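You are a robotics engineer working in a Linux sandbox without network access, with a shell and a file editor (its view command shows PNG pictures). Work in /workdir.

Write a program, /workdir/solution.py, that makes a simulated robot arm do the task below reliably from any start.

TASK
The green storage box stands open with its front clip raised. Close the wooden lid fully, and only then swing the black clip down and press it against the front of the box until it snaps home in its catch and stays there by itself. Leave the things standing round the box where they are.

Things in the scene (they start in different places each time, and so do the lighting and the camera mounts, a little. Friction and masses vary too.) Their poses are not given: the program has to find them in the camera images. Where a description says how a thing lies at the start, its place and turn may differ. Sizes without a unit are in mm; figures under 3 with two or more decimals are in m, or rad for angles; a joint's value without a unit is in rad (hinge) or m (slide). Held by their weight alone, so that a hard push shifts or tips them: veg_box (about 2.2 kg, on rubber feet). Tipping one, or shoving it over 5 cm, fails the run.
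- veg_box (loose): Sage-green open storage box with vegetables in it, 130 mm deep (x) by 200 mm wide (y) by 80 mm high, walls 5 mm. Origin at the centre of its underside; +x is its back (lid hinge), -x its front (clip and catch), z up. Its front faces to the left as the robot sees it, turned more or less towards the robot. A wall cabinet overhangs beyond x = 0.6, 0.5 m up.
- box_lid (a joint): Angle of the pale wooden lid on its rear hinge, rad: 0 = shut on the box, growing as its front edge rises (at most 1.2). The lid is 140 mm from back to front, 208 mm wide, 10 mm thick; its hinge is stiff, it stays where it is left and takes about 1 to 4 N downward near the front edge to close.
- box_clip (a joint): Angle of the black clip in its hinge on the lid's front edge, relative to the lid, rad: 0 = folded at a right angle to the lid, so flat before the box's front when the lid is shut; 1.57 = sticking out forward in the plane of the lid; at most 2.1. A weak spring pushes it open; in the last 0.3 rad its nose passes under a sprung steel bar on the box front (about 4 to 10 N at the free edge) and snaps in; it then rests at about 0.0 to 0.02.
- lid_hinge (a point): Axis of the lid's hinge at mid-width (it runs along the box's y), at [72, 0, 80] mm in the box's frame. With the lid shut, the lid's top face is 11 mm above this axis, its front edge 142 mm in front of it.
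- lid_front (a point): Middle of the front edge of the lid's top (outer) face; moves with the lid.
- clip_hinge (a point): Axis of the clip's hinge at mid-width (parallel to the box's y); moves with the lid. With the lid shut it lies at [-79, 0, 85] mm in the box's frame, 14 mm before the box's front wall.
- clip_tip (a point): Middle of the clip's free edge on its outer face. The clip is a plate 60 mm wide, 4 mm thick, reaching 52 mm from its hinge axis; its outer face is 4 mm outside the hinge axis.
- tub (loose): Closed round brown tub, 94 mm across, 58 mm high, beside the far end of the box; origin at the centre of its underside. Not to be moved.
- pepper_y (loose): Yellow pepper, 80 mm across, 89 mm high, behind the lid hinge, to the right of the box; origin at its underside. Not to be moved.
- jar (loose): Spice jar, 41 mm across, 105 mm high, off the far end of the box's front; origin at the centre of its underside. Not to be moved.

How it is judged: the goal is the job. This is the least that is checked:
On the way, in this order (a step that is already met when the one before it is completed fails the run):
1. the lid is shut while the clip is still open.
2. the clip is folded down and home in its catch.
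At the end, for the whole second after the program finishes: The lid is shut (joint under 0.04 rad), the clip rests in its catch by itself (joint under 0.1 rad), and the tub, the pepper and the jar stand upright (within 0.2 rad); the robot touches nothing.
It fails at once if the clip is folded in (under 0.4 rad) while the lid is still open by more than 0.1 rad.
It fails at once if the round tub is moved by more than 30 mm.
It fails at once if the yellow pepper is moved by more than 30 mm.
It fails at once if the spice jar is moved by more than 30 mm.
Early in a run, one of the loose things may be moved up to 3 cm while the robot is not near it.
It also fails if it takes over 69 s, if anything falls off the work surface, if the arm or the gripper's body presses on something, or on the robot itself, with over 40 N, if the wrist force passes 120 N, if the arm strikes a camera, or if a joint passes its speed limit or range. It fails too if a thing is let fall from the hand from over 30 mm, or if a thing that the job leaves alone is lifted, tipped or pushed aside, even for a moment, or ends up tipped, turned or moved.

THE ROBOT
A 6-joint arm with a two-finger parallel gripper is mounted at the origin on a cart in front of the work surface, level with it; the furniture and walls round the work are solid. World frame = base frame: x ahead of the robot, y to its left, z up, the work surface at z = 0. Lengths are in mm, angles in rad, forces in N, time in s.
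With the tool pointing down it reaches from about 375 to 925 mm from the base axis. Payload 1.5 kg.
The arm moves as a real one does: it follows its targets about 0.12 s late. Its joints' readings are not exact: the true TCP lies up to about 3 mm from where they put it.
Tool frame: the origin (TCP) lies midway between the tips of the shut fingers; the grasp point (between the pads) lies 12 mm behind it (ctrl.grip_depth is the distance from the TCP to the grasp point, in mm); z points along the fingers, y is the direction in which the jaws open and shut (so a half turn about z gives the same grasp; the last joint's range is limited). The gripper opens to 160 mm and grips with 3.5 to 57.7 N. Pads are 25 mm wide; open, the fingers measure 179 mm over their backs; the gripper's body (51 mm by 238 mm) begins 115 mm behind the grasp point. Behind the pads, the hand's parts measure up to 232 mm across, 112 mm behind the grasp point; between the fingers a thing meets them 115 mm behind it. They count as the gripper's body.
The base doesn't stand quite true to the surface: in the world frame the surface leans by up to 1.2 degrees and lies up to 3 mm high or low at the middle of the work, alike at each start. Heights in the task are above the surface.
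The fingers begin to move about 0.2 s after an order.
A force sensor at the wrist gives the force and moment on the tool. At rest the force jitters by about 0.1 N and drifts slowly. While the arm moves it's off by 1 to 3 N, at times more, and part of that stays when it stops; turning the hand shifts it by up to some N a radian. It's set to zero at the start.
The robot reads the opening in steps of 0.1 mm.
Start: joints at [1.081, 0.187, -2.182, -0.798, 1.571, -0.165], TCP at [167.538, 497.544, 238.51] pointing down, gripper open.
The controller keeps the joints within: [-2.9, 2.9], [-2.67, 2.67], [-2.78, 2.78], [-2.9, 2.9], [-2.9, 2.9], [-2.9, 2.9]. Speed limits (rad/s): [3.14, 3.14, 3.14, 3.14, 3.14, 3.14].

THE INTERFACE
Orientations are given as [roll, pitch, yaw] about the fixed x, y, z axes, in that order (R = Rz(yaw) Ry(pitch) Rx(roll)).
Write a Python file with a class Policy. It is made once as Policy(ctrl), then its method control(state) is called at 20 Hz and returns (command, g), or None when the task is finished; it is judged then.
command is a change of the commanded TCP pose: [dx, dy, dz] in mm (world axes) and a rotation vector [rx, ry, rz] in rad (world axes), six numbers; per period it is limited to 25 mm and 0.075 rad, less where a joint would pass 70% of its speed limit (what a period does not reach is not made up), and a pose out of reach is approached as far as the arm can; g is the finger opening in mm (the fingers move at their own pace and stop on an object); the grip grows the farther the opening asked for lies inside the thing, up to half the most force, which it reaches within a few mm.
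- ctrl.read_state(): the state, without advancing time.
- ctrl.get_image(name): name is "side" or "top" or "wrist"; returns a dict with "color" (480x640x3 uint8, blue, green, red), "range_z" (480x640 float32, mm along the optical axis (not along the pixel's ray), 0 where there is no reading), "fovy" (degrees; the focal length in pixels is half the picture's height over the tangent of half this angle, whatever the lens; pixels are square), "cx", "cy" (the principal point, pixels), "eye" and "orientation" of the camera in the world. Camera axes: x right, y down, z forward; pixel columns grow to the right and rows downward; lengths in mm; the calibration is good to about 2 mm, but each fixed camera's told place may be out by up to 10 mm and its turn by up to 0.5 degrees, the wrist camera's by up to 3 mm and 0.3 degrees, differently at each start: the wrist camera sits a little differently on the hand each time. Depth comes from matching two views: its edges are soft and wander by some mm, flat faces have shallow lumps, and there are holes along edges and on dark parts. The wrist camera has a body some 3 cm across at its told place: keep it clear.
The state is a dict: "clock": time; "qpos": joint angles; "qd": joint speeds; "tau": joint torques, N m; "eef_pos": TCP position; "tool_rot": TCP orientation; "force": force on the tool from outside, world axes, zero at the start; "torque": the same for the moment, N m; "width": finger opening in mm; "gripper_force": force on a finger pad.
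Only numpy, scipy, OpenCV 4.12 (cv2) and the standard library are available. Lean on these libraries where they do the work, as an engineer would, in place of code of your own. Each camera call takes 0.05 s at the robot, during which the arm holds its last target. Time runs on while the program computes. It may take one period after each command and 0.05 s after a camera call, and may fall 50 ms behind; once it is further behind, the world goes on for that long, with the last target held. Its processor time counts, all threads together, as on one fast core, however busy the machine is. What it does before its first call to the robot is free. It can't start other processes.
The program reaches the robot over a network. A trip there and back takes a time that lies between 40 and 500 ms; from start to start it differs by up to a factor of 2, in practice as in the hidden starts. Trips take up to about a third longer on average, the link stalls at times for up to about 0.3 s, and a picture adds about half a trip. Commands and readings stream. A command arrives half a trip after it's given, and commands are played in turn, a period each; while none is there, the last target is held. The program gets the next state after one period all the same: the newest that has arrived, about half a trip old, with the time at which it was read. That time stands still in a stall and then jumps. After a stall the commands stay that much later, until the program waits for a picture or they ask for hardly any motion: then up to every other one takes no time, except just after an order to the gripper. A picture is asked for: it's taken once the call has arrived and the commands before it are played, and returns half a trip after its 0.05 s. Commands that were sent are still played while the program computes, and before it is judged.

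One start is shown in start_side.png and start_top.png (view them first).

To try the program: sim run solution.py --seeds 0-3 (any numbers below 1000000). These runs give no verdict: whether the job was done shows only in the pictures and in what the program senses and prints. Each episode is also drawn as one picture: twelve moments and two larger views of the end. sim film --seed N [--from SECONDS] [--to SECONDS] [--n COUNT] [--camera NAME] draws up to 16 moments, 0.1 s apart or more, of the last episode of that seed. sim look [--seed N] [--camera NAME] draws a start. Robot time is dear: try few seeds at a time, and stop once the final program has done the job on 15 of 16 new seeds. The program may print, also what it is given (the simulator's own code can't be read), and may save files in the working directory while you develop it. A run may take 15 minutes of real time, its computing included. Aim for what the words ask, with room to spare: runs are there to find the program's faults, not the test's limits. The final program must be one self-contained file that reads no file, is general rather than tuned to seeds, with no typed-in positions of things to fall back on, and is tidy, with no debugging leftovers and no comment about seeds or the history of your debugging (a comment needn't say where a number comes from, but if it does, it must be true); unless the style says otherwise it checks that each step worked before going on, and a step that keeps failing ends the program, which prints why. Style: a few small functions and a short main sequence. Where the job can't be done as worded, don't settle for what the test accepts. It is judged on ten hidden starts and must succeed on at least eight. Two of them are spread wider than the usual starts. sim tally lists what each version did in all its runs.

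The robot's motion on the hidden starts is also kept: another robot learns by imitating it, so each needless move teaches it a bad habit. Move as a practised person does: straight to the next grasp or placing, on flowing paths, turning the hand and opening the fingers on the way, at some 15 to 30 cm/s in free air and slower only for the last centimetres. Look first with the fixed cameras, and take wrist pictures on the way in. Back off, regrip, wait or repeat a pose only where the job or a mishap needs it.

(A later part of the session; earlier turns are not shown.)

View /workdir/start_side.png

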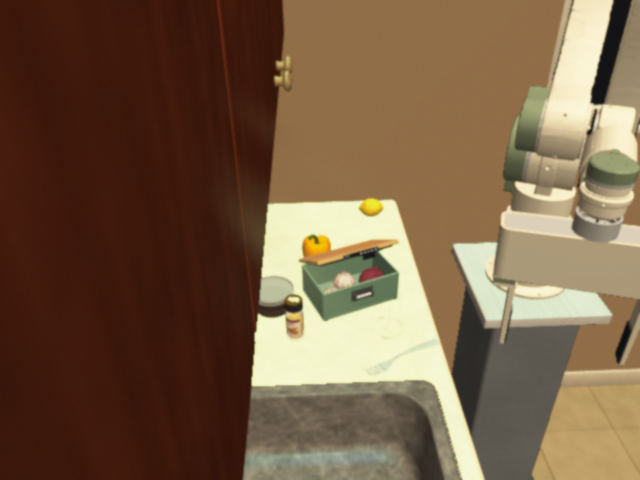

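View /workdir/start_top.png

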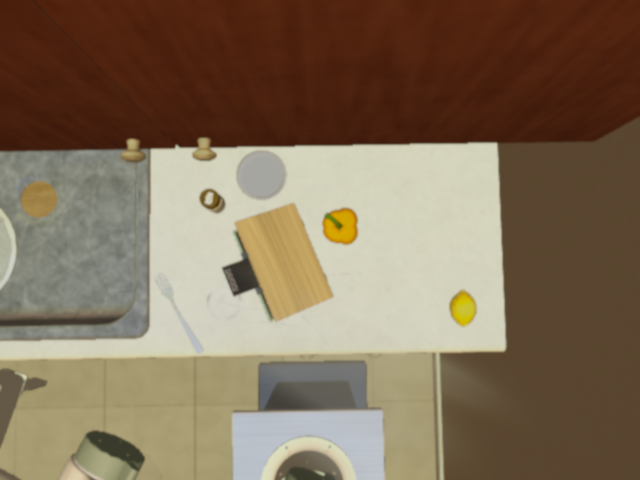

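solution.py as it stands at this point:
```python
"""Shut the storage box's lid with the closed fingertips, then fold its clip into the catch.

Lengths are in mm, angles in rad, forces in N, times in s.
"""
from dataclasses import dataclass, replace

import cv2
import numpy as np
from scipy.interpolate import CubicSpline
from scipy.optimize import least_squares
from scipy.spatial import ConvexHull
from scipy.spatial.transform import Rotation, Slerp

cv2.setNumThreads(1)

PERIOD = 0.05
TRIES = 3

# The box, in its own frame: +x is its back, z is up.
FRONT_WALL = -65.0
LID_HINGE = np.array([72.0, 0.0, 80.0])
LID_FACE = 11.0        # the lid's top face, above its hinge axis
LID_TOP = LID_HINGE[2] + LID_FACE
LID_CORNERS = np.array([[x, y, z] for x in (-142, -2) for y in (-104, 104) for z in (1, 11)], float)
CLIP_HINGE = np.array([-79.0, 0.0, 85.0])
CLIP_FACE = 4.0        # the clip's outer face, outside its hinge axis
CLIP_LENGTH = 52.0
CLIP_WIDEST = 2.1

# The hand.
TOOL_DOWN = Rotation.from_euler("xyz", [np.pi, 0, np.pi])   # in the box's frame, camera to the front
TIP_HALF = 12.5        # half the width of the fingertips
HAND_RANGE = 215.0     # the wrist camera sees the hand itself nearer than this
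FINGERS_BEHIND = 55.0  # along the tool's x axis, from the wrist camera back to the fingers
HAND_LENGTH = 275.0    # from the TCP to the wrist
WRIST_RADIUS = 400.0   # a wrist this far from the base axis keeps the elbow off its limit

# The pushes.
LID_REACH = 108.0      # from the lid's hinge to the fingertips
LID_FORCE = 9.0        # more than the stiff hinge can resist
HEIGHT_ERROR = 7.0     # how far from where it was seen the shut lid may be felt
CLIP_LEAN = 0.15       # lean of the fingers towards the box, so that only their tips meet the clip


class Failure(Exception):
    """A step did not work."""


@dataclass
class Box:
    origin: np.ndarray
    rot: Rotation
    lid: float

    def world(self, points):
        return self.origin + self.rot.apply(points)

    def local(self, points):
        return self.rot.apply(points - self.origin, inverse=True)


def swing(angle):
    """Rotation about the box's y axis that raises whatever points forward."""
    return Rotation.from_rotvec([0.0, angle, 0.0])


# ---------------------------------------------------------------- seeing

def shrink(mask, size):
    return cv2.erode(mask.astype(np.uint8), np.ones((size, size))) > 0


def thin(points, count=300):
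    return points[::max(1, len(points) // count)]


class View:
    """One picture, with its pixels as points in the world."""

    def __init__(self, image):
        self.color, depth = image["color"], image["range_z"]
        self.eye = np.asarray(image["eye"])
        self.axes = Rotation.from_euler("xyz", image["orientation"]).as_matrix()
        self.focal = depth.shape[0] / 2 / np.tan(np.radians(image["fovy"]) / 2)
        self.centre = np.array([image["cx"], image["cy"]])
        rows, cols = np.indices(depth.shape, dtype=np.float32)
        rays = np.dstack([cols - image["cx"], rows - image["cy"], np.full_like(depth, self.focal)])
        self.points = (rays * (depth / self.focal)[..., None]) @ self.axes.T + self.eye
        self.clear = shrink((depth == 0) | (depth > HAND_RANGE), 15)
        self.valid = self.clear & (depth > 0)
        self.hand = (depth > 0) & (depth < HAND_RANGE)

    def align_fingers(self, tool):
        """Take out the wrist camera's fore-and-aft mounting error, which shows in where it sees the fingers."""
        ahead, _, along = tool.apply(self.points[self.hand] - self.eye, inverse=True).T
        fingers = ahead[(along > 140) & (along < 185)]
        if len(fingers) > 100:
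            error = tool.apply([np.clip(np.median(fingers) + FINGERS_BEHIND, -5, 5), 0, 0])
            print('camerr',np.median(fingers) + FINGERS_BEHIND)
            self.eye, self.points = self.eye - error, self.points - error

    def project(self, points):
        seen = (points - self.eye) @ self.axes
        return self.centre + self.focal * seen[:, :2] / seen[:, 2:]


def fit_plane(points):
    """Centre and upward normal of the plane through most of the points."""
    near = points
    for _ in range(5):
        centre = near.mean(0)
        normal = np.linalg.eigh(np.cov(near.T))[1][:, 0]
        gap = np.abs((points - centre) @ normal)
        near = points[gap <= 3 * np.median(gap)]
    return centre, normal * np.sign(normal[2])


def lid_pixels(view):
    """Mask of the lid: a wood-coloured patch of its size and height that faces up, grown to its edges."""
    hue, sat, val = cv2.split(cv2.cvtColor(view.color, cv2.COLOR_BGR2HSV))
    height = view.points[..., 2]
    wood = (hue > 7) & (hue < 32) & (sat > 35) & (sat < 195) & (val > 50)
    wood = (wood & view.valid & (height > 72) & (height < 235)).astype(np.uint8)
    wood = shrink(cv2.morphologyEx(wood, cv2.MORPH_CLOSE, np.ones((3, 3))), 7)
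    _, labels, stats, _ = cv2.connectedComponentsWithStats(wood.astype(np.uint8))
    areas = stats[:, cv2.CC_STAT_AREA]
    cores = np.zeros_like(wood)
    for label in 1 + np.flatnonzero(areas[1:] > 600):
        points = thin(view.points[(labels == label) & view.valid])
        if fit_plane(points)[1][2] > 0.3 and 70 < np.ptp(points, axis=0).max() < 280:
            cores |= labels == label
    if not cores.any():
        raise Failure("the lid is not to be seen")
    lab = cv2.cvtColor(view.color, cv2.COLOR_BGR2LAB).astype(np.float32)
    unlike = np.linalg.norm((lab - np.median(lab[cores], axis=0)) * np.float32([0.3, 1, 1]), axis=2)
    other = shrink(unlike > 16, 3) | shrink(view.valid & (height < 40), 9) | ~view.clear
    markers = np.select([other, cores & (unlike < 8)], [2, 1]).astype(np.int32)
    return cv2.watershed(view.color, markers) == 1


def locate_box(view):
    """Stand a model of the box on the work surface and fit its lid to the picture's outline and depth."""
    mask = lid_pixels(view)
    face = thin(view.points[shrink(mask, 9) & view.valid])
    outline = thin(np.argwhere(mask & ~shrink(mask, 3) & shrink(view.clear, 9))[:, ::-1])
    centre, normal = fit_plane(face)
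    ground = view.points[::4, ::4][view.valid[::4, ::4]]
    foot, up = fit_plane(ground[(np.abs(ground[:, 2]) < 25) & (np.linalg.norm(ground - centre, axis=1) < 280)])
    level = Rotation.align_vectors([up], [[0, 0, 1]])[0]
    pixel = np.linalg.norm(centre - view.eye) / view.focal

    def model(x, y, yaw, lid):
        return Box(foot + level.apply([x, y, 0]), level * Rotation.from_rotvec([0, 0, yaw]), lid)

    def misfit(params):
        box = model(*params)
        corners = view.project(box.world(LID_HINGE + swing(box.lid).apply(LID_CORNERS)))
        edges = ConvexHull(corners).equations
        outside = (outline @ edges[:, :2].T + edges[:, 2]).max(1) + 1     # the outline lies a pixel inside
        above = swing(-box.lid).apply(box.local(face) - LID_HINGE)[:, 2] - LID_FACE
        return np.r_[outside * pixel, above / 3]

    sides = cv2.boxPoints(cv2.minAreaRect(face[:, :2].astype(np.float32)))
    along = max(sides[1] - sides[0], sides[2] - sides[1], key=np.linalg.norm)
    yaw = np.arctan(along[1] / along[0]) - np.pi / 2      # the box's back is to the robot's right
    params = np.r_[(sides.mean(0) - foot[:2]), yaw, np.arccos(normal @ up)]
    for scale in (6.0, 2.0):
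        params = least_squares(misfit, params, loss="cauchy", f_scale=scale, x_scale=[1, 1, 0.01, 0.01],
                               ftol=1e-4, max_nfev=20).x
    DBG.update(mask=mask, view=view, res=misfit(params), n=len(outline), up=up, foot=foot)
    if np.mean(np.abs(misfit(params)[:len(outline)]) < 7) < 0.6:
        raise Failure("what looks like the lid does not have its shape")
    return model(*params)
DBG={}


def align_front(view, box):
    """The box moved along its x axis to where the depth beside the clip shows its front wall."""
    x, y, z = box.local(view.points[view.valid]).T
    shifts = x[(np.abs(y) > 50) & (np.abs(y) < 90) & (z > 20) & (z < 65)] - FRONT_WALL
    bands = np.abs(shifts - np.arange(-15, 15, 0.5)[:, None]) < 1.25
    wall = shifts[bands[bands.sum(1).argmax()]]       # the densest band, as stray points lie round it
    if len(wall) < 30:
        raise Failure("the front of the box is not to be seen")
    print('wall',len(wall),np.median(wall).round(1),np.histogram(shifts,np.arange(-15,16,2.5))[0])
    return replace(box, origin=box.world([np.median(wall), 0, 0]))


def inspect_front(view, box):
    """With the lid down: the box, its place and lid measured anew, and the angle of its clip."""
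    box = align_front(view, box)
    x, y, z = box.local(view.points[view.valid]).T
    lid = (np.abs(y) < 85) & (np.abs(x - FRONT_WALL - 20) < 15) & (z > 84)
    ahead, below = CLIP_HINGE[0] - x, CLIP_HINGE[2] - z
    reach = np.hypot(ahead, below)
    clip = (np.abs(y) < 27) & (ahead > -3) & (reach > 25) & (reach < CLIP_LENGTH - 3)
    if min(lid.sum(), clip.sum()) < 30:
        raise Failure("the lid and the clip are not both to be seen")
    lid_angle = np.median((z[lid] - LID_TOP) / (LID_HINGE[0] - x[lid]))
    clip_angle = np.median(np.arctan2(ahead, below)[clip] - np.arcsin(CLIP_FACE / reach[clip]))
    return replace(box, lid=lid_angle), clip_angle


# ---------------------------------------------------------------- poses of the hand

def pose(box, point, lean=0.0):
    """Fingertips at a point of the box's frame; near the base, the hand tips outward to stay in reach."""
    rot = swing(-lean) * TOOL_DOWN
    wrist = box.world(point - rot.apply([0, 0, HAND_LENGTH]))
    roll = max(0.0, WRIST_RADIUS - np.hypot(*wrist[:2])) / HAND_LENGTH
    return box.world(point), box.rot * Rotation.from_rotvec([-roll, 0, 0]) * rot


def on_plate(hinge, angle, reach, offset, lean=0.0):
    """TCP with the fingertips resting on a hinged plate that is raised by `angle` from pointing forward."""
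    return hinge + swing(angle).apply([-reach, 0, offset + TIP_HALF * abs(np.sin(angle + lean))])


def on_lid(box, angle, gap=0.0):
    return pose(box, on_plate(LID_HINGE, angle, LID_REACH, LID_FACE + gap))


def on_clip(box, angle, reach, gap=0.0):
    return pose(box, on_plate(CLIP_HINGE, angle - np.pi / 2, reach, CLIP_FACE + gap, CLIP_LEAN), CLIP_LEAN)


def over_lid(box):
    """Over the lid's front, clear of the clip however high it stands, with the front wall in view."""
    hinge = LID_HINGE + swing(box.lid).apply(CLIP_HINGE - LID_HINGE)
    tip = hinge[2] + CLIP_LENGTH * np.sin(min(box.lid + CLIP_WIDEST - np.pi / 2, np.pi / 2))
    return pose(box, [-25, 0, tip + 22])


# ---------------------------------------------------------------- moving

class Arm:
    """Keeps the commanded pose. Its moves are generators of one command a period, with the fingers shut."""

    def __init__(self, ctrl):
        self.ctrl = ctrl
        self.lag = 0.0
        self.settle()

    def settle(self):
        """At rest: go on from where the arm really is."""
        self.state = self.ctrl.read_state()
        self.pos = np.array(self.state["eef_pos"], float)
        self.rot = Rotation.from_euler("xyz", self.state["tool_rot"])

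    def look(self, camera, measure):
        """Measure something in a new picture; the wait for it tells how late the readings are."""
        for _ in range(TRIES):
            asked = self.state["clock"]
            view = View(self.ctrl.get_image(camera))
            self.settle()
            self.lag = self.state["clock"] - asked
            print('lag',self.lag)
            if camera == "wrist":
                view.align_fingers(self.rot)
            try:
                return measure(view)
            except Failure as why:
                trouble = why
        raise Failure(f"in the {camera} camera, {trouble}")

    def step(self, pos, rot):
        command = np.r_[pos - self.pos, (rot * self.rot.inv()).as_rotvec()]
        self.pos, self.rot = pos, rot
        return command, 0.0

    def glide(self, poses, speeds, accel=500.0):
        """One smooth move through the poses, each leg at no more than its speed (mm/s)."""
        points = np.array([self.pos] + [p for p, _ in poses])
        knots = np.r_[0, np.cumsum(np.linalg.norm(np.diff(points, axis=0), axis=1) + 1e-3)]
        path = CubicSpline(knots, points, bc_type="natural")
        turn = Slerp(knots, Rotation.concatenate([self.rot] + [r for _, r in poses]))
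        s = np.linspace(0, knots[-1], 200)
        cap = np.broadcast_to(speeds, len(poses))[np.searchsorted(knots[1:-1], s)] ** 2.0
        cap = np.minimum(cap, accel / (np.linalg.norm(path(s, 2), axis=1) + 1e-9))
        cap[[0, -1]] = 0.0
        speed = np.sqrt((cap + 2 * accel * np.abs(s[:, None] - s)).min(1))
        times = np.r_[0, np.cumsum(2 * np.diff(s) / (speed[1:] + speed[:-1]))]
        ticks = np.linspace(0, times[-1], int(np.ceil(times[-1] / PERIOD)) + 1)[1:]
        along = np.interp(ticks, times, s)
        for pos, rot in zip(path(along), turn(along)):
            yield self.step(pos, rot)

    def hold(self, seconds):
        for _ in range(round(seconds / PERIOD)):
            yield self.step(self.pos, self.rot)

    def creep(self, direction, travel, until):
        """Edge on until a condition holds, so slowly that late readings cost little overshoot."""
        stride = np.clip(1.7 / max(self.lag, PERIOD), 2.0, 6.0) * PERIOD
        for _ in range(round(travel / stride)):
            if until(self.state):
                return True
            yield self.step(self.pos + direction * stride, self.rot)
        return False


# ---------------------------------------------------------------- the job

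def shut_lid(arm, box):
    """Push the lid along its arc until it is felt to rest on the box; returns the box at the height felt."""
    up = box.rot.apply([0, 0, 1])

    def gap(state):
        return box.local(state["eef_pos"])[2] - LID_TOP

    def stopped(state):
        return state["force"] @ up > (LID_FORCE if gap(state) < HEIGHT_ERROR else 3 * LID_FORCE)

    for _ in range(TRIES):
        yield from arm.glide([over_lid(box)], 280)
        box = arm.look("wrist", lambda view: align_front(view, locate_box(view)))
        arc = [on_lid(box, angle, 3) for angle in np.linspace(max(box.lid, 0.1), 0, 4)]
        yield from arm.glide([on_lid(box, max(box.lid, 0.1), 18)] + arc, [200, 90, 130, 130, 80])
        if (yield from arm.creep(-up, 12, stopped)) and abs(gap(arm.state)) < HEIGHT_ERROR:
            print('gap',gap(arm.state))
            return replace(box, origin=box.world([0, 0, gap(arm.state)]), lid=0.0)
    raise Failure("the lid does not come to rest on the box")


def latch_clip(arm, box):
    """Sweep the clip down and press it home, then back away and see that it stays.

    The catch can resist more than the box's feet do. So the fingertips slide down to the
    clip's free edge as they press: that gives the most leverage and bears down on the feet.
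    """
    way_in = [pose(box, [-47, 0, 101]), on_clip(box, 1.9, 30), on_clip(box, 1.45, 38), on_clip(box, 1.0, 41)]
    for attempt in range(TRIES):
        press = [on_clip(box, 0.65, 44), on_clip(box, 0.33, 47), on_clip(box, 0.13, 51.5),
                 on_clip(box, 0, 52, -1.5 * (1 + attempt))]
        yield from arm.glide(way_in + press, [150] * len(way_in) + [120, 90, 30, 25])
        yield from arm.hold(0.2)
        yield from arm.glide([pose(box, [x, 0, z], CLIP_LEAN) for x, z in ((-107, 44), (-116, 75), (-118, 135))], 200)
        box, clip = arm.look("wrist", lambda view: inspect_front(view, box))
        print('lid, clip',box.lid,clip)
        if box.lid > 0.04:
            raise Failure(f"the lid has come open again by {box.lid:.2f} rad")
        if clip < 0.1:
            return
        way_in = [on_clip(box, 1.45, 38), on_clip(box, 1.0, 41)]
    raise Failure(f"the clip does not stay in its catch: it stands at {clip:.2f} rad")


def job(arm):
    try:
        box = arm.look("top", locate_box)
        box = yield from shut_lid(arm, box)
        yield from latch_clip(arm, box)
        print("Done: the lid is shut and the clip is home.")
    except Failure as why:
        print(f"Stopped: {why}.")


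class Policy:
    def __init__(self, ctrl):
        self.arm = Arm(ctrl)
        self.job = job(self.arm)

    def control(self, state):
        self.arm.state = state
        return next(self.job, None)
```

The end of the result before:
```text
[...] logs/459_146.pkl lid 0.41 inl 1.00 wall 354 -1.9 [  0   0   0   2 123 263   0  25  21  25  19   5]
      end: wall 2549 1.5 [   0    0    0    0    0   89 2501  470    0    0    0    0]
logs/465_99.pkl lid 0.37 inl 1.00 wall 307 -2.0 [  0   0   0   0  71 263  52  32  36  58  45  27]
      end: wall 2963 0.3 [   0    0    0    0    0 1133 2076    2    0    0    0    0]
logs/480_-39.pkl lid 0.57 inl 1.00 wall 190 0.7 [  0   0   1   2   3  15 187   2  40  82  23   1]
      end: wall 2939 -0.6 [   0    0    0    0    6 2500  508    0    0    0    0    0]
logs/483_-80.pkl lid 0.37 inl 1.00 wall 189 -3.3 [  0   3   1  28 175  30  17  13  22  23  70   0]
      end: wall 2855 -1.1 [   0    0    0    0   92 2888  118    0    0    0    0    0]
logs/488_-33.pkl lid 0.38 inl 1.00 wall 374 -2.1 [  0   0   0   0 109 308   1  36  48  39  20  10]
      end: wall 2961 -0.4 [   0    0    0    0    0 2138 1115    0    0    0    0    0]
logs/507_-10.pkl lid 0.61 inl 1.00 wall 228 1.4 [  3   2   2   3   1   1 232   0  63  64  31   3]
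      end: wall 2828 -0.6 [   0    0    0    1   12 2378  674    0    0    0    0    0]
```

```bash
cd /workdir; python3 - <<'E'
import re
s=open('solution.py').read()
s=''.join(l for l in s.splitlines(True) if not re.match(r"\s*(print\('|DBG)",l))
def rep(a,b):
    global s
    assert s.count(a)==1,(a,s.count(a)); s=s.replace(a,b)
rep("[-25, 0, tip + 22]","[-35, 0, tip + 22]")
rep("""        if clip < 0.1:
            return
        way_in = [on_clip(box, 1.45, 38), on_clip(box, 1.0, 41)]
""","""        if clip < 0.1:
            return box.lid, clip
        print(f"The clip is not home: it stands at {clip:.2f} rad.")
        way_in = [on_clip(box, 1.45, 38), on_clip(box, 1.0, 41)]
""")
rep("""f"the clip does not stay in its catch: it stands at {clip:.2f} rad")""",""""the clip does not stay in its catch")""")
rep("""lid=0.0)
    raise""","""lid=0.0)
        print("The lid was not felt to rest on the box.")
    raise""")
rep("""        yield from latch_clip(arm, box)
        print("Done: the lid is shut and the clip is home.")""","""        lid, clip = yield from latch_clip(arm, box)
        print(f"Done: the lid is shut ({lid:.3f} rad) and the clip is home ({clip:.3f} rad).")""")
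rep("see that it stays.\n","see that it stays; returns both angles.\n")
rep("The catch can resist more than the box's feet do.","The catch can resist about as much as the box's feet do.")
rep("""        yield from arm.glide([pose(box, [x, 0, z], CLIP_LEAN) for x, z in ((-107, 44), (-116, 75), (-118, 135))], 200)
""","""        yield from arm.glide([pose(box, point, CLIP_LEAN) for point in WAY_OUT], 200)
""")
rep("meet the clip\n","meet the clip\nWAY_OUT = np.array([[-107, 0, 44], [-116, 0, 75], [-118, 0, 135]], float)   # off the clip, to a view of it\n")
open('solution.py','w').write(s)
E
cat solution.py; sim run solution.py --seeds 100-107
```

```text
"""Shut the storage box's lid with the closed fingertips, then fold its clip into the catch.

Lengths are in mm, angles in rad, forces in N, times in s.
"""
from dataclasses import dataclass, replace

import cv2
import numpy as np
from scipy.interpolate import CubicSpline
from scipy.optimize import least_squares
from scipy.spatial import ConvexHull
from scipy.spatial.transform import Rotation, Slerp

cv2.setNumThreads(1)

PERIOD = 0.05
TRIES = 3

# The box, in its own frame: +x is its back, z is up.
FRONT_WALL = -65.0
LID_HINGE = np.array([72.0, 0.0, 80.0])
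LID_FACE = 11.0        # the lid's top face, above its hinge axis
LID_TOP = LID_HINGE[2] + LID_FACE
LID_CORNERS = np.array([[x, y, z] for x in (-142, -2) for y in (-104, 104) for z in (1, 11)], float)
CLIP_HINGE = np.array([-79.0, 0.0, 85.0])
CLIP_FACE = 4.0        # the clip's outer face, outside its hinge axis
CLIP_LENGTH = 52.0
CLIP_WIDEST = 2.1

# The hand.
TOOL_DOWN = Rotation.from_euler("xyz", [np.pi, 0, np.pi])   # in the box's frame, camera to the front
TIP_HALF = 12.5        # half the width of the fingertips
HAND_RANGE = 215.0     # the wrist camera sees the hand itself nearer than this
FINGERS_BEHIND = 55.0  # along the tool's x axis, from the wrist camera back to the fingers
HAND_LENGTH = 275.0    # from the TCP to the wrist
WRIST_RADIUS = 400.0   # a wrist this far from the base axis keeps the elbow off its limit

# The pushes.
LID_REACH = 108.0      # from the lid's hinge to the fingertips
LID_FORCE = 9.0        # more than the stiff hinge can resist
HEIGHT_ERROR = 7.0     # how far from where it was seen the shut lid may be felt
CLIP_LEAN = 0.15       # lean of the fingers towards the box, so that only their tips meet the clip
WAY_OUT = np.array([[-107, 0, 44], [-116, 0, 75], [-118, 0, 135]], float)   # off the clip, to a view of it


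class Failure(Exception):
    """A step did not work."""


@dataclass
class Box:
    origin: np.ndarray
    rot: Rotation
    lid: float

    def world(self, points):
        return self.origin + self.rot.apply(points)

    def local(self, points):
        return self.rot.apply(points - self.origin, inverse=True)


def swing(angle):
    """Rotation about the box's y axis that raises whatever points forward."""
    return Rotation.from_rotvec([0.0, angle, 0.0])


# ---------------------------------------------------------------- seeing

def shrink(mask, size):
    return cv2.erode(mask.astype(np.uint8), np.ones((size, size))) > 0


def thin(points, count=300):
    return points[::max(1, len(points) // count)]


class View:
    """One picture, with its pixels as points in the world."""

    def __init__(self, image):
        self.color, depth = image["color"], image["range_z"]
        self.eye = np.asarray(image["eye"])
        self.axes = Rotation.from_euler("xyz", image["orientation"]).as_matrix()
        self.focal = depth.shape[0] / 2 / np.tan(np.radians(image["fovy"]) / 2)
        self.centre = np.array([image["cx"], image["cy"]])
        rows, cols = np.indices(depth.shape, dtype=np.float32)
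        rays = np.dstack([cols - image["cx"], rows - image["cy"], np.full_like(depth, self.focal)])
        self.points = (rays * (depth / self.focal)[..., None]) @ self.axes.T + self.eye
        self.clear = shrink((depth == 0) | (depth > HAND_RANGE), 15)
        self.valid = self.clear & (depth > 0)
        self.hand = (depth > 0) & (depth < HAND_RANGE)

    def align_fingers(self, tool):
        """Take out the wrist camera's fore-and-aft mounting error, which shows in where it sees the fingers."""
        ahead, _, along = tool.apply(self.points[self.hand] - self.eye, inverse=True).T
        fingers = ahead[(along > 140) & (along < 185)]
        if len(fingers) > 100:
            error = tool.apply([np.clip(np.median(fingers) + FINGERS_BEHIND, -5, 5), 0, 0])
            self.eye, self.points = self.eye - error, self.points - error

    def project(self, points):
        seen = (points - self.eye) @ self.axes
        return self.centre + self.focal * seen[:, :2] / seen[:, 2:]


def fit_plane(points):
    """Centre and upward normal of the plane through most of the points."""
    near = points
    for _ in range(5):
        centre = near.mean(0)
        normal = np.linalg.eigh(np.cov(near.T))[1][:, 0]
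        gap = np.abs((points - centre) @ normal)
        near = points[gap <= 3 * np.median(gap)]
    return centre, normal * np.sign(normal[2])


def lid_pixels(view):
    """Mask of the lid: a wood-coloured patch of its size and height that faces up, grown to its edges."""
    hue, sat, val = cv2.split(cv2.cvtColor(view.color, cv2.COLOR_BGR2HSV))
    height = view.points[..., 2]
    wood = (hue > 7) & (hue < 32) & (sat > 35) & (sat < 195) & (val > 50)
    wood = (wood & view.valid & (height > 72) & (height < 235)).astype(np.uint8)
    wood = shrink(cv2.morphologyEx(wood, cv2.MORPH_CLOSE, np.ones((3, 3))), 7)
    _, labels, stats, _ = cv2.connectedComponentsWithStats(wood.astype(np.uint8))
    areas = stats[:, cv2.CC_STAT_AREA]
    cores = np.zeros_like(wood)
    for label in 1 + np.flatnonzero(areas[1:] > 600):
        points = thin(view.points[(labels == label) & view.valid])
        if fit_plane(points)[1][2] > 0.3 and 70 < np.ptp(points, axis=0).max() < 280:
            cores |= labels == label
    if not cores.any():
        raise Failure("the lid is not to be seen")
    lab = cv2.cvtColor(view.color, cv2.COLOR_BGR2LAB).astype(np.float32)
    unlike = np.linalg.norm((lab - np.median(lab[cores], axis=0)) * np.float32([0.3, 1, 1]), axis=2)
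    other = shrink(unlike > 16, 3) | shrink(view.valid & (height < 40), 9) | ~view.clear
    markers = np.select([other, cores & (unlike < 8)], [2, 1]).astype(np.int32)
    return cv2.watershed(view.color, markers) == 1


def locate_box(view):
    """Stand a model of the box on the work surface and fit its lid to the picture's outline and depth."""
    mask = lid_pixels(view)
    face = thin(view.points[shrink(mask, 9) & view.valid])
    outline = thin(np.argwhere(mask & ~shrink(mask, 3) & shrink(view.clear, 9))[:, ::-1])
    centre, normal = fit_plane(face)
    ground = view.points[::4, ::4][view.valid[::4, ::4]]
    foot, up = fit_plane(ground[(np.abs(ground[:, 2]) < 25) & (np.linalg.norm(ground - centre, axis=1) < 280)])
    level = Rotation.align_vectors([up], [[0, 0, 1]])[0]
    pixel = np.linalg.norm(centre - view.eye) / view.focal

    def model(x, y, yaw, lid):
        return Box(foot + level.apply([x, y, 0]), level * Rotation.from_rotvec([0, 0, yaw]), lid)

    def misfit(params):
        box = model(*params)
        corners = view.project(box.world(LID_HINGE + swing(box.lid).apply(LID_CORNERS)))
        edges = ConvexHull(corners).equations
        outside = (outline @ edges[:, :2].T + edges[:, 2]).max(1) + 1     # the outline lies a pixel inside
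        above = swing(-box.lid).apply(box.local(face) - LID_HINGE)[:, 2] - LID_FACE
        return np.r_[outside * pixel, above / 3]

    sides = cv2.boxPoints(cv2.minAreaRect(face[:, :2].astype(np.float32)))
    along = max(sides[1] - sides[0], sides[2] - sides[1], key=np.linalg.norm)
    yaw = np.arctan(along[1] / along[0]) - np.pi / 2      # the box's back is to the robot's right
    params = np.r_[(sides.mean(0) - foot[:2]), yaw, np.arccos(normal @ up)]
    for scale in (6.0, 2.0):
        params = least_squares(misfit, params, loss="cauchy", f_scale=scale, x_scale=[1, 1, 0.01, 0.01],
                               ftol=1e-4, max_nfev=20).x
    if np.mean(np.abs(misfit(params)[:len(outline)]) < 7) < 0.6:
        raise Failure("what looks like the lid does not have its shape")
    return model(*params)


def align_front(view, box):
    """The box moved along its x axis to where the depth beside the clip shows its front wall."""
    x, y, z = box.local(view.points[view.valid]).T
    shifts = x[(np.abs(y) > 50) & (np.abs(y) < 90) & (z > 20) & (z < 65)] - FRONT_WALL
    bands = np.abs(shifts - np.arange(-15, 15, 0.5)[:, None]) < 1.25
    wall = shifts[bands[bands.sum(1).argmax()]]       # the densest band, as stray points lie round it
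    if len(wall) < 30:
        raise Failure("the front of the box is not to be seen")
    return replace(box, origin=box.world([np.median(wall), 0, 0]))


def inspect_front(view, box):
    """With the lid down: the box, its place and lid measured anew, and the angle of its clip."""
    box = align_front(view, box)
    x, y, z = box.local(view.points[view.valid]).T
    lid = (np.abs(y) < 85) & (np.abs(x - FRONT_WALL - 20) < 15) & (z > 84)
    ahead, below = CLIP_HINGE[0] - x, CLIP_HINGE[2] - z
    reach = np.hypot(ahead, below)
    clip = (np.abs(y) < 27) & (ahead > -3) & (reach > 25) & (reach < CLIP_LENGTH - 3)
    if min(lid.sum(), clip.sum()) < 30:
        raise Failure("the lid and the clip are not both to be seen")
    lid_angle = np.median((z[lid] - LID_TOP) / (LID_HINGE[0] - x[lid]))
    clip_angle = np.median(np.arctan2(ahead, below)[clip] - np.arcsin(CLIP_FACE / reach[clip]))
    return replace(box, lid=lid_angle), clip_angle


# ---------------------------------------------------------------- poses of the hand

def pose(box, point, lean=0.0):
    """Fingertips at a point of the box's frame; near the base, the hand tips outward to stay in reach."""
    rot = swing(-lean) * TOOL_DOWN
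    wrist = box.world(point - rot.apply([0, 0, HAND_LENGTH]))
    roll = max(0.0, WRIST_RADIUS - np.hypot(*wrist[:2])) / HAND_LENGTH
    return box.world(point), box.rot * Rotation.from_rotvec([-roll, 0, 0]) * rot


def on_plate(hinge, angle, reach, offset, lean=0.0):
    """TCP with the fingertips resting on a hinged plate that is raised by `angle` from pointing forward."""
    return hinge + swing(angle).apply([-reach, 0, offset + TIP_HALF * abs(np.sin(angle + lean))])


def on_lid(box, angle, gap=0.0):
    return pose(box, on_plate(LID_HINGE, angle, LID_REACH, LID_FACE + gap))


def on_clip(box, angle, reach, gap=0.0):
    return pose(box, on_plate(CLIP_HINGE, angle - np.pi / 2, reach, CLIP_FACE + gap, CLIP_LEAN), CLIP_LEAN)


def over_lid(box):
    """Over the lid's front, clear of the clip however high it stands, with the front wall in view."""
    hinge = LID_HINGE + swing(box.lid).apply(CLIP_HINGE - LID_HINGE)
    tip = hinge[2] + CLIP_LENGTH * np.sin(min(box.lid + CLIP_WIDEST - np.pi / 2, np.pi / 2))
    return pose(box, [-35, 0, tip + 22])


# ---------------------------------------------------------------- moving

class Arm:
    """Keeps the commanded pose. Its moves are generators of one command a period, with the fingers shut."""

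    def __init__(self, ctrl):
        self.ctrl = ctrl
        self.lag = 0.0
        self.settle()

    def settle(self):
        """At rest: go on from where the arm really is."""
        self.state = self.ctrl.read_state()
        self.pos = np.array(self.state["eef_pos"], float)
        self.rot = Rotation.from_euler("xyz", self.state["tool_rot"])

    def look(self, camera, measure):
        """Measure something in a new picture; the wait for it tells how late the readings are."""
        for _ in range(TRIES):
            asked = self.state["clock"]
            view = View(self.ctrl.get_image(camera))
            self.settle()
            self.lag = self.state["clock"] - asked
            if camera == "wrist":
                view.align_fingers(self.rot)
            try:
                return measure(view)
            except Failure as why:
                trouble = why
        raise Failure(f"in the {camera} camera, {trouble}")

    def step(self, pos, rot):
        command = np.r_[pos - self.pos, (rot * self.rot.inv()).as_rotvec()]
        self.pos, self.rot = pos, rot
        return command, 0.0

    def glide(self, poses, speeds, accel=500.0):
        """One smooth move through the poses, each leg at no more than its speed (mm/s)."""
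        points = np.array([self.pos] + [p for p, _ in poses])
        knots = np.r_[0, np.cumsum(np.linalg.norm(np.diff(points, axis=0), axis=1) + 1e-3)]
        path = CubicSpline(knots, points, bc_type="natural")
        turn = Slerp(knots, Rotation.concatenate([self.rot] + [r for _, r in poses]))
        s = np.linspace(0, knots[-1], 200)
        cap = np.broadcast_to(speeds, len(poses))[np.searchsorted(knots[1:-1], s)] ** 2.0
        cap = np.minimum(cap, accel / (np.linalg.norm(path(s, 2), axis=1) + 1e-9))
        cap[[0, -1]] = 0.0
        speed = np.sqrt((cap + 2 * accel * np.abs(s[:, None] - s)).min(1))
        times = np.r_[0, np.cumsum(2 * np.diff(s) / (speed[1:] + speed[:-1]))]
        ticks = np.linspace(0, times[-1], int(np.ceil(times[-1] / PERIOD)) + 1)[1:]
        along = np.interp(ticks, times, s)
        for pos, rot in zip(path(along), turn(along)):
            yield self.step(pos, rot)

    def hold(self, seconds):
        for _ in range(round(seconds / PERIOD)):
            yield self.step(self.pos, self.rot)

    def creep(self, direction, travel, until):
        """Edge on until a condition holds, so slowly that late readings cost little overshoot."""
        stride = np.clip(1.7 / max(self.lag, PERIOD), 2.0, 6.0) * PERIOD
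        for _ in range(round(travel / stride)):
            if until(self.state):
                return True
            yield self.step(self.pos + direction * stride, self.rot)
        return False


# ---------------------------------------------------------------- the job

def shut_lid(arm, box):
    """Push the lid along its arc until it is felt to rest on the box; returns the box at the height felt."""
    up = box.rot.apply([0, 0, 1])

    def gap(state):
        return box.local(state["eef_pos"])[2] - LID_TOP

    def stopped(state):
        return state["force"] @ up > (LID_FORCE if gap(state) < HEIGHT_ERROR else 3 * LID_FORCE)

    for _ in range(TRIES):
        yield from arm.glide([over_lid(box)], 280)
        box = arm.look("wrist", lambda view: align_front(view, locate_box(view)))
        arc = [on_lid(box, angle, 3) for angle in np.linspace(max(box.lid, 0.1), 0, 4)]
        yield from arm.glide([on_lid(box, max(box.lid, 0.1), 18)] + arc, [200, 90, 130, 130, 80])
        if (yield from arm.creep(-up, 12, stopped)) and abs(gap(arm.state)) < HEIGHT_ERROR:
            return replace(box, origin=box.world([0, 0, gap(arm.state)]), lid=0.0)
        print("The lid was not felt to rest on the box.")
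    raise Failure("the lid does not come to rest on the box")


def latch_clip(arm, box):
    """Sweep the clip down and press it home, then back away and see that it stays; returns both angles.

    The catch can resist about as much as the box's feet do. So the fingertips slide down to the
    clip's free edge as they press: that gives the most leverage and bears down on the feet.
    """
    way_in = [pose(box, [-47, 0, 101]), on_clip(box, 1.9, 30), on_clip(box, 1.45, 38), on_clip(box, 1.0, 41)]
    for attempt in range(TRIES):
        press = [on_clip(box, 0.65, 44), on_clip(box, 0.33, 47), on_clip(box, 0.13, 51.5),
                 on_clip(box, 0, 52, -1.5 * (1 + attempt))]
        yield from arm.glide(way_in + press, [150] * len(way_in) + [120, 90, 30, 25])
        yield from arm.hold(0.2)
        yield from arm.glide([pose(box, point, CLIP_LEAN) for point in WAY_OUT], 200)
        box, clip = arm.look("wrist", lambda view: inspect_front(view, box))
        if box.lid > 0.04:
            raise Failure(f"the lid has come open again by {box.lid:.2f} rad")
        if clip < 0.1:
            return box.lid, clip
        print(f"The clip is not home: it stands at {clip:.2f} rad.")
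        way_in = [on_clip(box, 1.45, 38), on_clip(box, 1.0, 41)]
    raise Failure("the clip does not stay in its catch")


def job(arm):
    try:
        box = arm.look("top", locate_box)
        box = yield from shut_lid(arm, box)
        lid, clip = yield from latch_clip(arm, box)
        print(f"Done: the lid is shut ({lid:.3f} rad) and the clip is home ({clip:.3f} rad).")
    except Failure as why:
        print(f"Stopped: {why}.")


class Policy:
    def __init__(self, ctrl):
        self.arm = Arm(ctrl)
        self.job = job(self.arm)

    def control(self, state):
        self.arm.state = state
        return next(self.job, None)
seed 100: ran (12.29 s, 0.13 s of it while the program computed)
  peaks (forces smoothed over 0.04 s; joint_speed as a share of its limit): {'wrist_N': 26.19, 'joint_speed': 0.22}
  printed:
    Done: the lid is shut (-0.003 rad) and the clip is home (0.001 rad).
seed 101: ran (12.57 s, 0.18 s of it while the program computed)
  peaks (forces smoothed over 0.04 s; joint_speed as a share of its limit): {'wrist_N': 31.65, 'joint_speed': 0.33}
  printed:
    Done: the lid is shut (0.013 rad) and the clip is home (0.008 rad).
seed 102: ran (12.07 s, 0.13 s of it while the program computed)
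  peaks (forces smoothed over 0.04 s; joint_speed as a share of its limit): {'wrist_N': 27.26, 'joint_speed': 0.26}
  printed:
    Done: the lid is shut (-0.022 rad) and the clip is home (-0.004 rad).
seed 103: ran (12.33 s, 0.19 s of it while the program computed)
  peaks (forces smoothed over 0.04 s; joint_speed as a share of its limit): {'wrist_N': 28.61, 'joint_speed': 0.36}
  printed:
    Done: the lid is shut (0.007 rad) and the clip is home (-0.001 rad).
seed 104: ran (11.89 s, 0.2 s of it while the program computed)
  peaks (forces smoothed over 0.04 s; joint_speed as a share of its limit): {'wrist_N': 25.71, 'joint_speed': 0.24}
  printed:
    Done: the lid is shut (-0.002 rad) and the clip is home (-0.025 rad).
seed 105: ran (11.17 s, 0.18 s of it while the program computed)
  peaks (forces smoothed over 0.04 s; joint_speed as a share of its limit): {'wrist_N': 26.31, 'joint_speed': 0.34}
  printed:
    Done: the lid is shut (-0.002 rad) and the clip is home (0.003 rad).
seed 106: ran (13.55 s, 0.19 s of it while the program computed)
  peaks (forces smoothed over 0.04 s; joint_speed as a share of its limit): {'wrist_N': 23.54, 'joint_speed': 0.28}
  printed:
    Done: the lid is shut (0.003 rad) and the clip is home (0.007 rad).
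seed 107: ran (11.47 s, 0.2 s of it while the program computed)
  peaks (forces smoothed over 0.04 s; joint_speed as a share of its limit): {'wrist_N': 23.05, 'joint_speed': 0.34}
  printed:
    Done: the lid is shut (-0.020 rad) and the clip is home (0.017 rad).
seed 100 drawn, picture: /workdir/pics/film_27_100.png
seed 101 drawn, picture: /workdir/pics/film_27_101.png
seed 102 drawn, picture: /workdir/pics/film_27_102.png
seed 103 drawn, picture: /workdir/pics/film_27_103.png
seed 104 drawn, picture: /workdir/pics/film_27_104.png
seed 105 drawn, picture: /workdir/pics/film_27_105.png
seed 106 drawn, picture: /workdir/pics/film_27_106.png
seed 107 drawn, picture: /workdir/pics/film_27_107.png
8 run
```

```bash
cd /workdir; sim run solution.py --seeds 108-115; python3 - <<'E'
import cv2,glob,numpy as np
for name,rng in(('a.png',range(100,108)),('b.png',range(108,116))):
    t=[]
    for k in rng:
        im=cv2.imread(glob.glob(f'pics/film_*_{k}.png')[0])
        row=np.hstack([cv2.resize(im[80:180,100:220],(300,250)),cv2.resize(im[530:630,1000:1120],(300,250)),cv2.resize(im[840:1100,100:600],(480,250))])
        cv2.putText(row,str(k),(5,20),0,.7,(255,255,255),2); t.append(row)
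    cv2.imwrite(name,np.vstack([np.hstack(t[i:i+2]) for i in range(0,8,2)]))
E
sim tally
```

View /workdir/a.png

View /workdir/b.png

```text
seed 108: ran (10.9 s, 0.18 s of it while the program computed)
  peaks (forces smoothed over 0.04 s; joint_speed as a share of its limit): {'wrist_N': 31.13, 'joint_speed': 0.36}
  printed:
    Done: the lid is shut (-0.013 rad) and the clip is home (-0.005 rad).
seed 109: ran (11.07 s, 0.13 s of it while the program computed)
  peaks (forces smoothed over 0.04 s; joint_speed as a share of its limit): {'wrist_N': 28.82, 'joint_speed': 0.3}
  printed:
    Done: the lid is shut (-0.011 rad) and the clip is home (0.013 rad).
seed 110: ran (11.48 s, 0.19 s of it while the program computed)
  peaks (forces smoothed over 0.04 s; joint_speed as a share of its limit): {'wrist_N': 27.12, 'joint_speed': 0.36}
  printed:
    Done: the lid is shut (0.007 rad) and the clip is home (0.006 rad).
seed 111: ran (12.25 s, 0.18 s of it while the program computed)
  peaks (forces smoothed over 0.04 s; joint_speed as a share of its limit): {'wrist_N': 28.72, 'joint_speed': 0.36}
  printed:
    Done: the lid is shut (-0.004 rad) and the clip is home (0.010 rad).
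seed 112: ran (12.42 s, 0.18 s of it while the program computed)
  peaks (forces smoothed over 0.04 s; joint_speed as a share of its limit): {'wrist_N': 26.15, 'joint_speed': 0.31}
  printed:
    Done: the lid is shut (0.004 rad) and the clip is home (0.003 rad).
seed 113: ran (11.43 s, 0.13 s of it while the program computed)
  peaks (forces smoothed over 0.04 s; joint_speed as a share of its limit): {'wrist_N': 24.82, 'joint_speed': 0.32}
  printed:
    Done: the lid is shut (0.002 rad) and the clip is home (0.021 rad).
seed 114: ran (11.55 s, 0.12 s of it while the program computed)
  peaks (forces smoothed over 0.04 s; joint_speed as a share of its limit): {'wrist_N': 28.22, 'joint_speed': 0.33}
  printed:
    Done: the lid is shut (-0.017 rad) and the clip is home (0.032 rad).
seed 115: ran (10.13 s, 0.14 s of it while the program computed)
  peaks (forces smoothed over 0.04 s; joint_speed as a share of its limit): {'wrist_N': 48.6, 'joint_speed': 0.37}
  printed:
    Done: the lid is shut (-0.035 rad) and the clip is home (0.013 rad).
seed 108 drawn, picture: /workdir/pics/film_35_108.png
seed 109 drawn, picture: /workdir/pics/film_35_109.png
seed 110 drawn, picture: /workdir/pics/film_35_110.png
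seed 111 drawn, picture: /workdir/pics/film_35_111.png
seed 112 drawn, picture: /workdir/pics/film_35_112.png
seed 113 drawn, picture: /workdir/pics/film_35_113.png
seed 114 drawn, picture: /workdir/pics/film_35_114.png
seed 115 drawn, picture: /workdir/pics/film_35_115.png
8 run
version 1, grab.py: 6 runs, on seeds 0-5; peak wrist force 0 N, highest fall 0 mm, largest shift of a thing to be left alone 0 mm
version 2, dev.py: 1 runs, on seeds 0; peak wrist force 35 N, highest fall 0 mm, largest shift of a thing to be left alone 0 mm
version 3, dev.py: 2 runs, on seeds 0-1; peak wrist force 25 N, highest fall 0 mm, largest shift of a thing to be left alone 0 mm
version 4, dev.py: 4 runs, on seeds 2-5; peak wrist force 49 N, highest fall 0 mm, largest shift of a thing to be left alone 0 mm
version 5, dev.py: 5 runs, on seeds 5-9; peak wrist force 33 N, highest fall 0 mm, largest shift of a thing to be left alone 0 mm
version 6, dev.py: 1 runs, on seeds 6; peak wrist force 25 N, highest fall 0 mm, largest shift of a thing to be left alone 0 mm
version 7, solution.py as it stands: 16 runs, on seeds 100-115; peak wrist force 49 N, highest fall 0 mm, largest shift of a thing to be left alone 0 mm
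```

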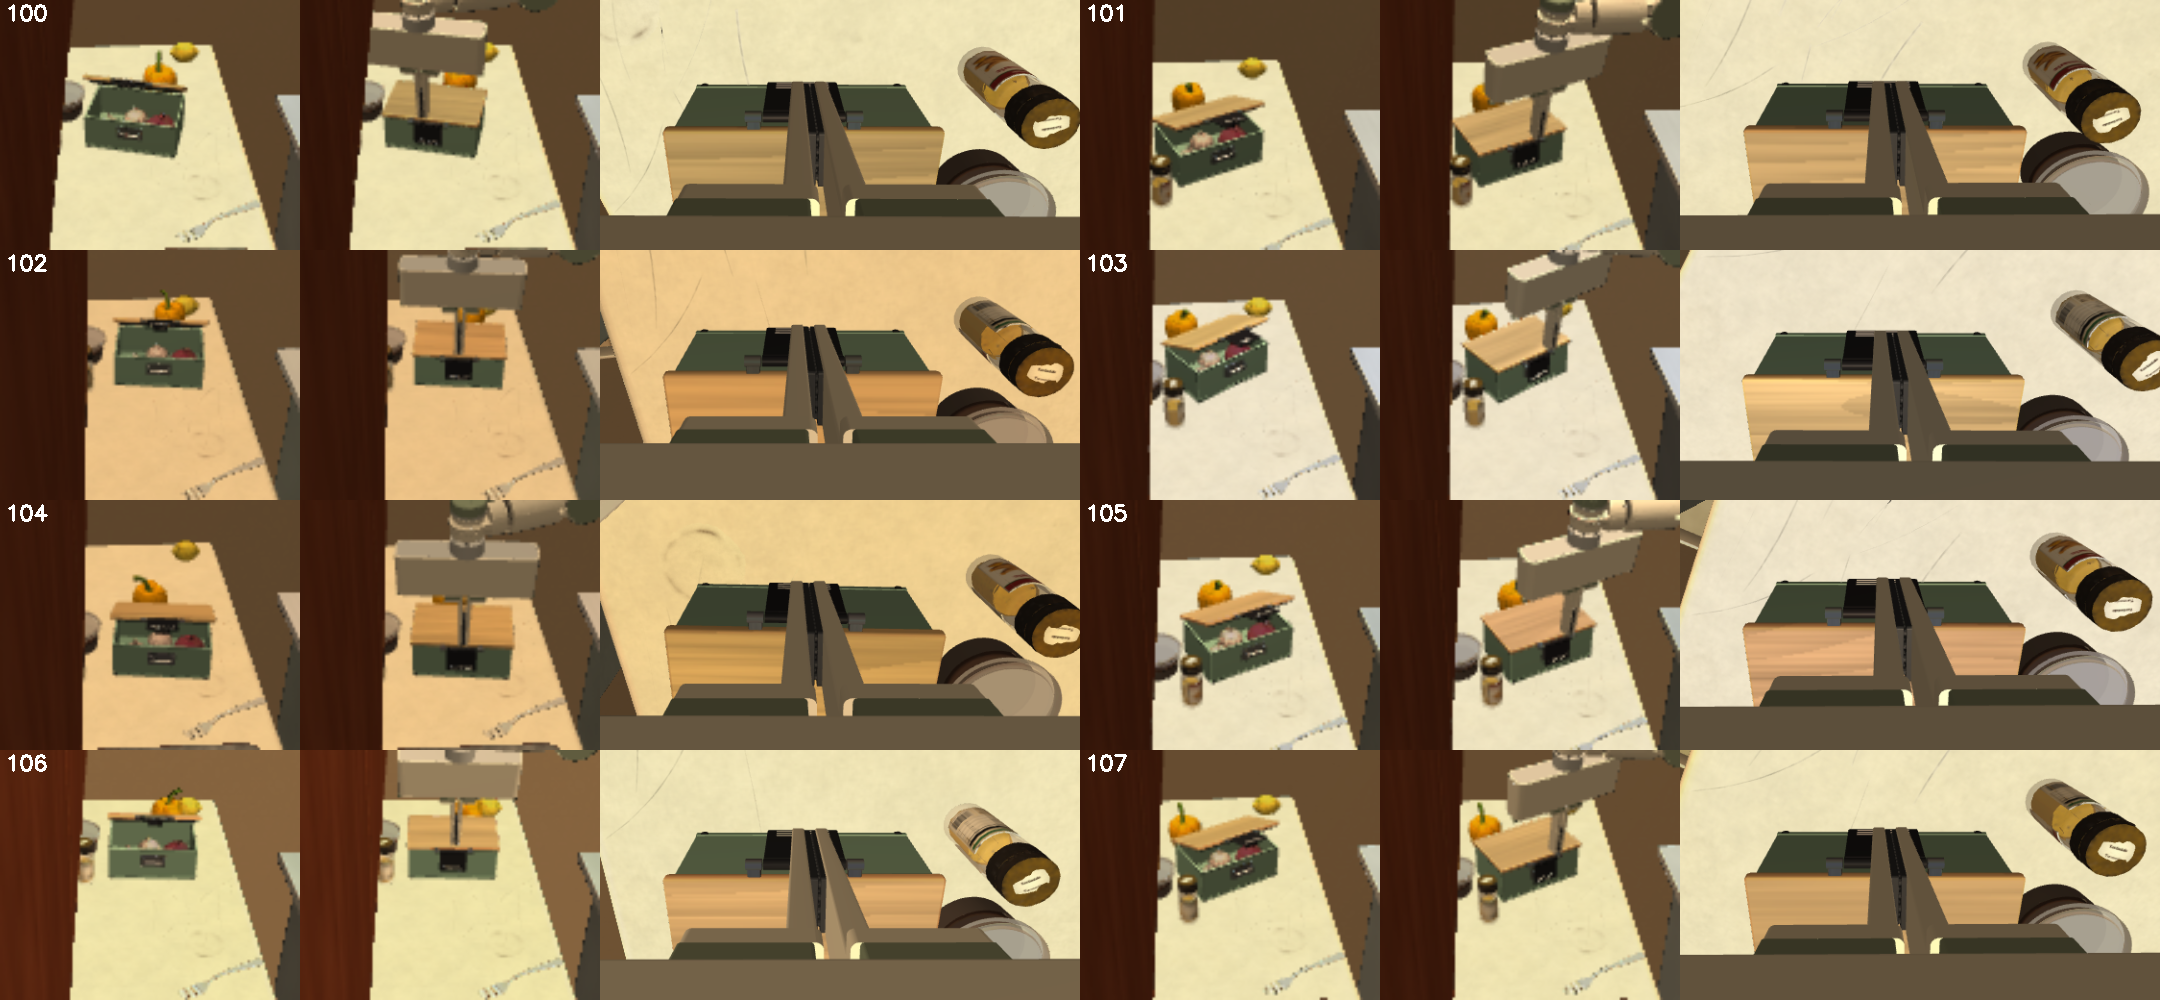

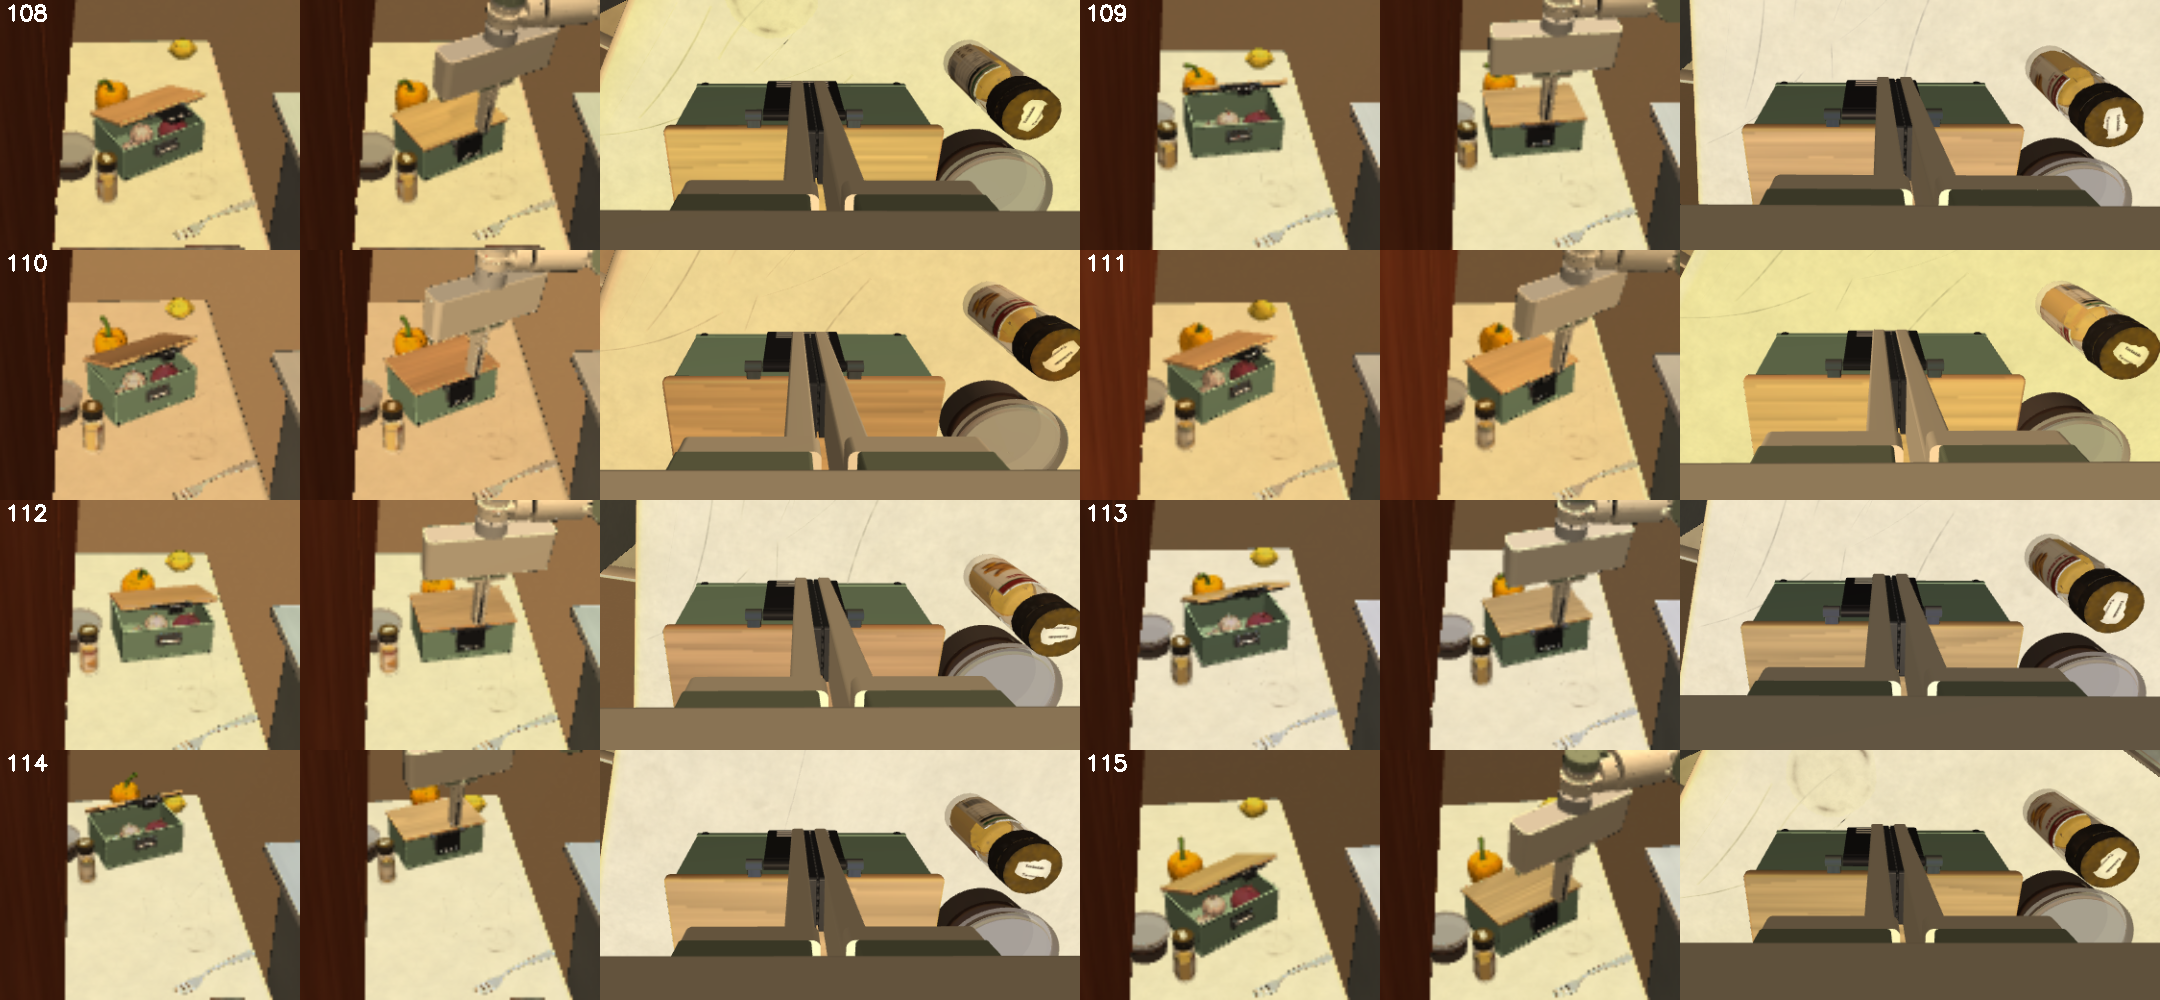

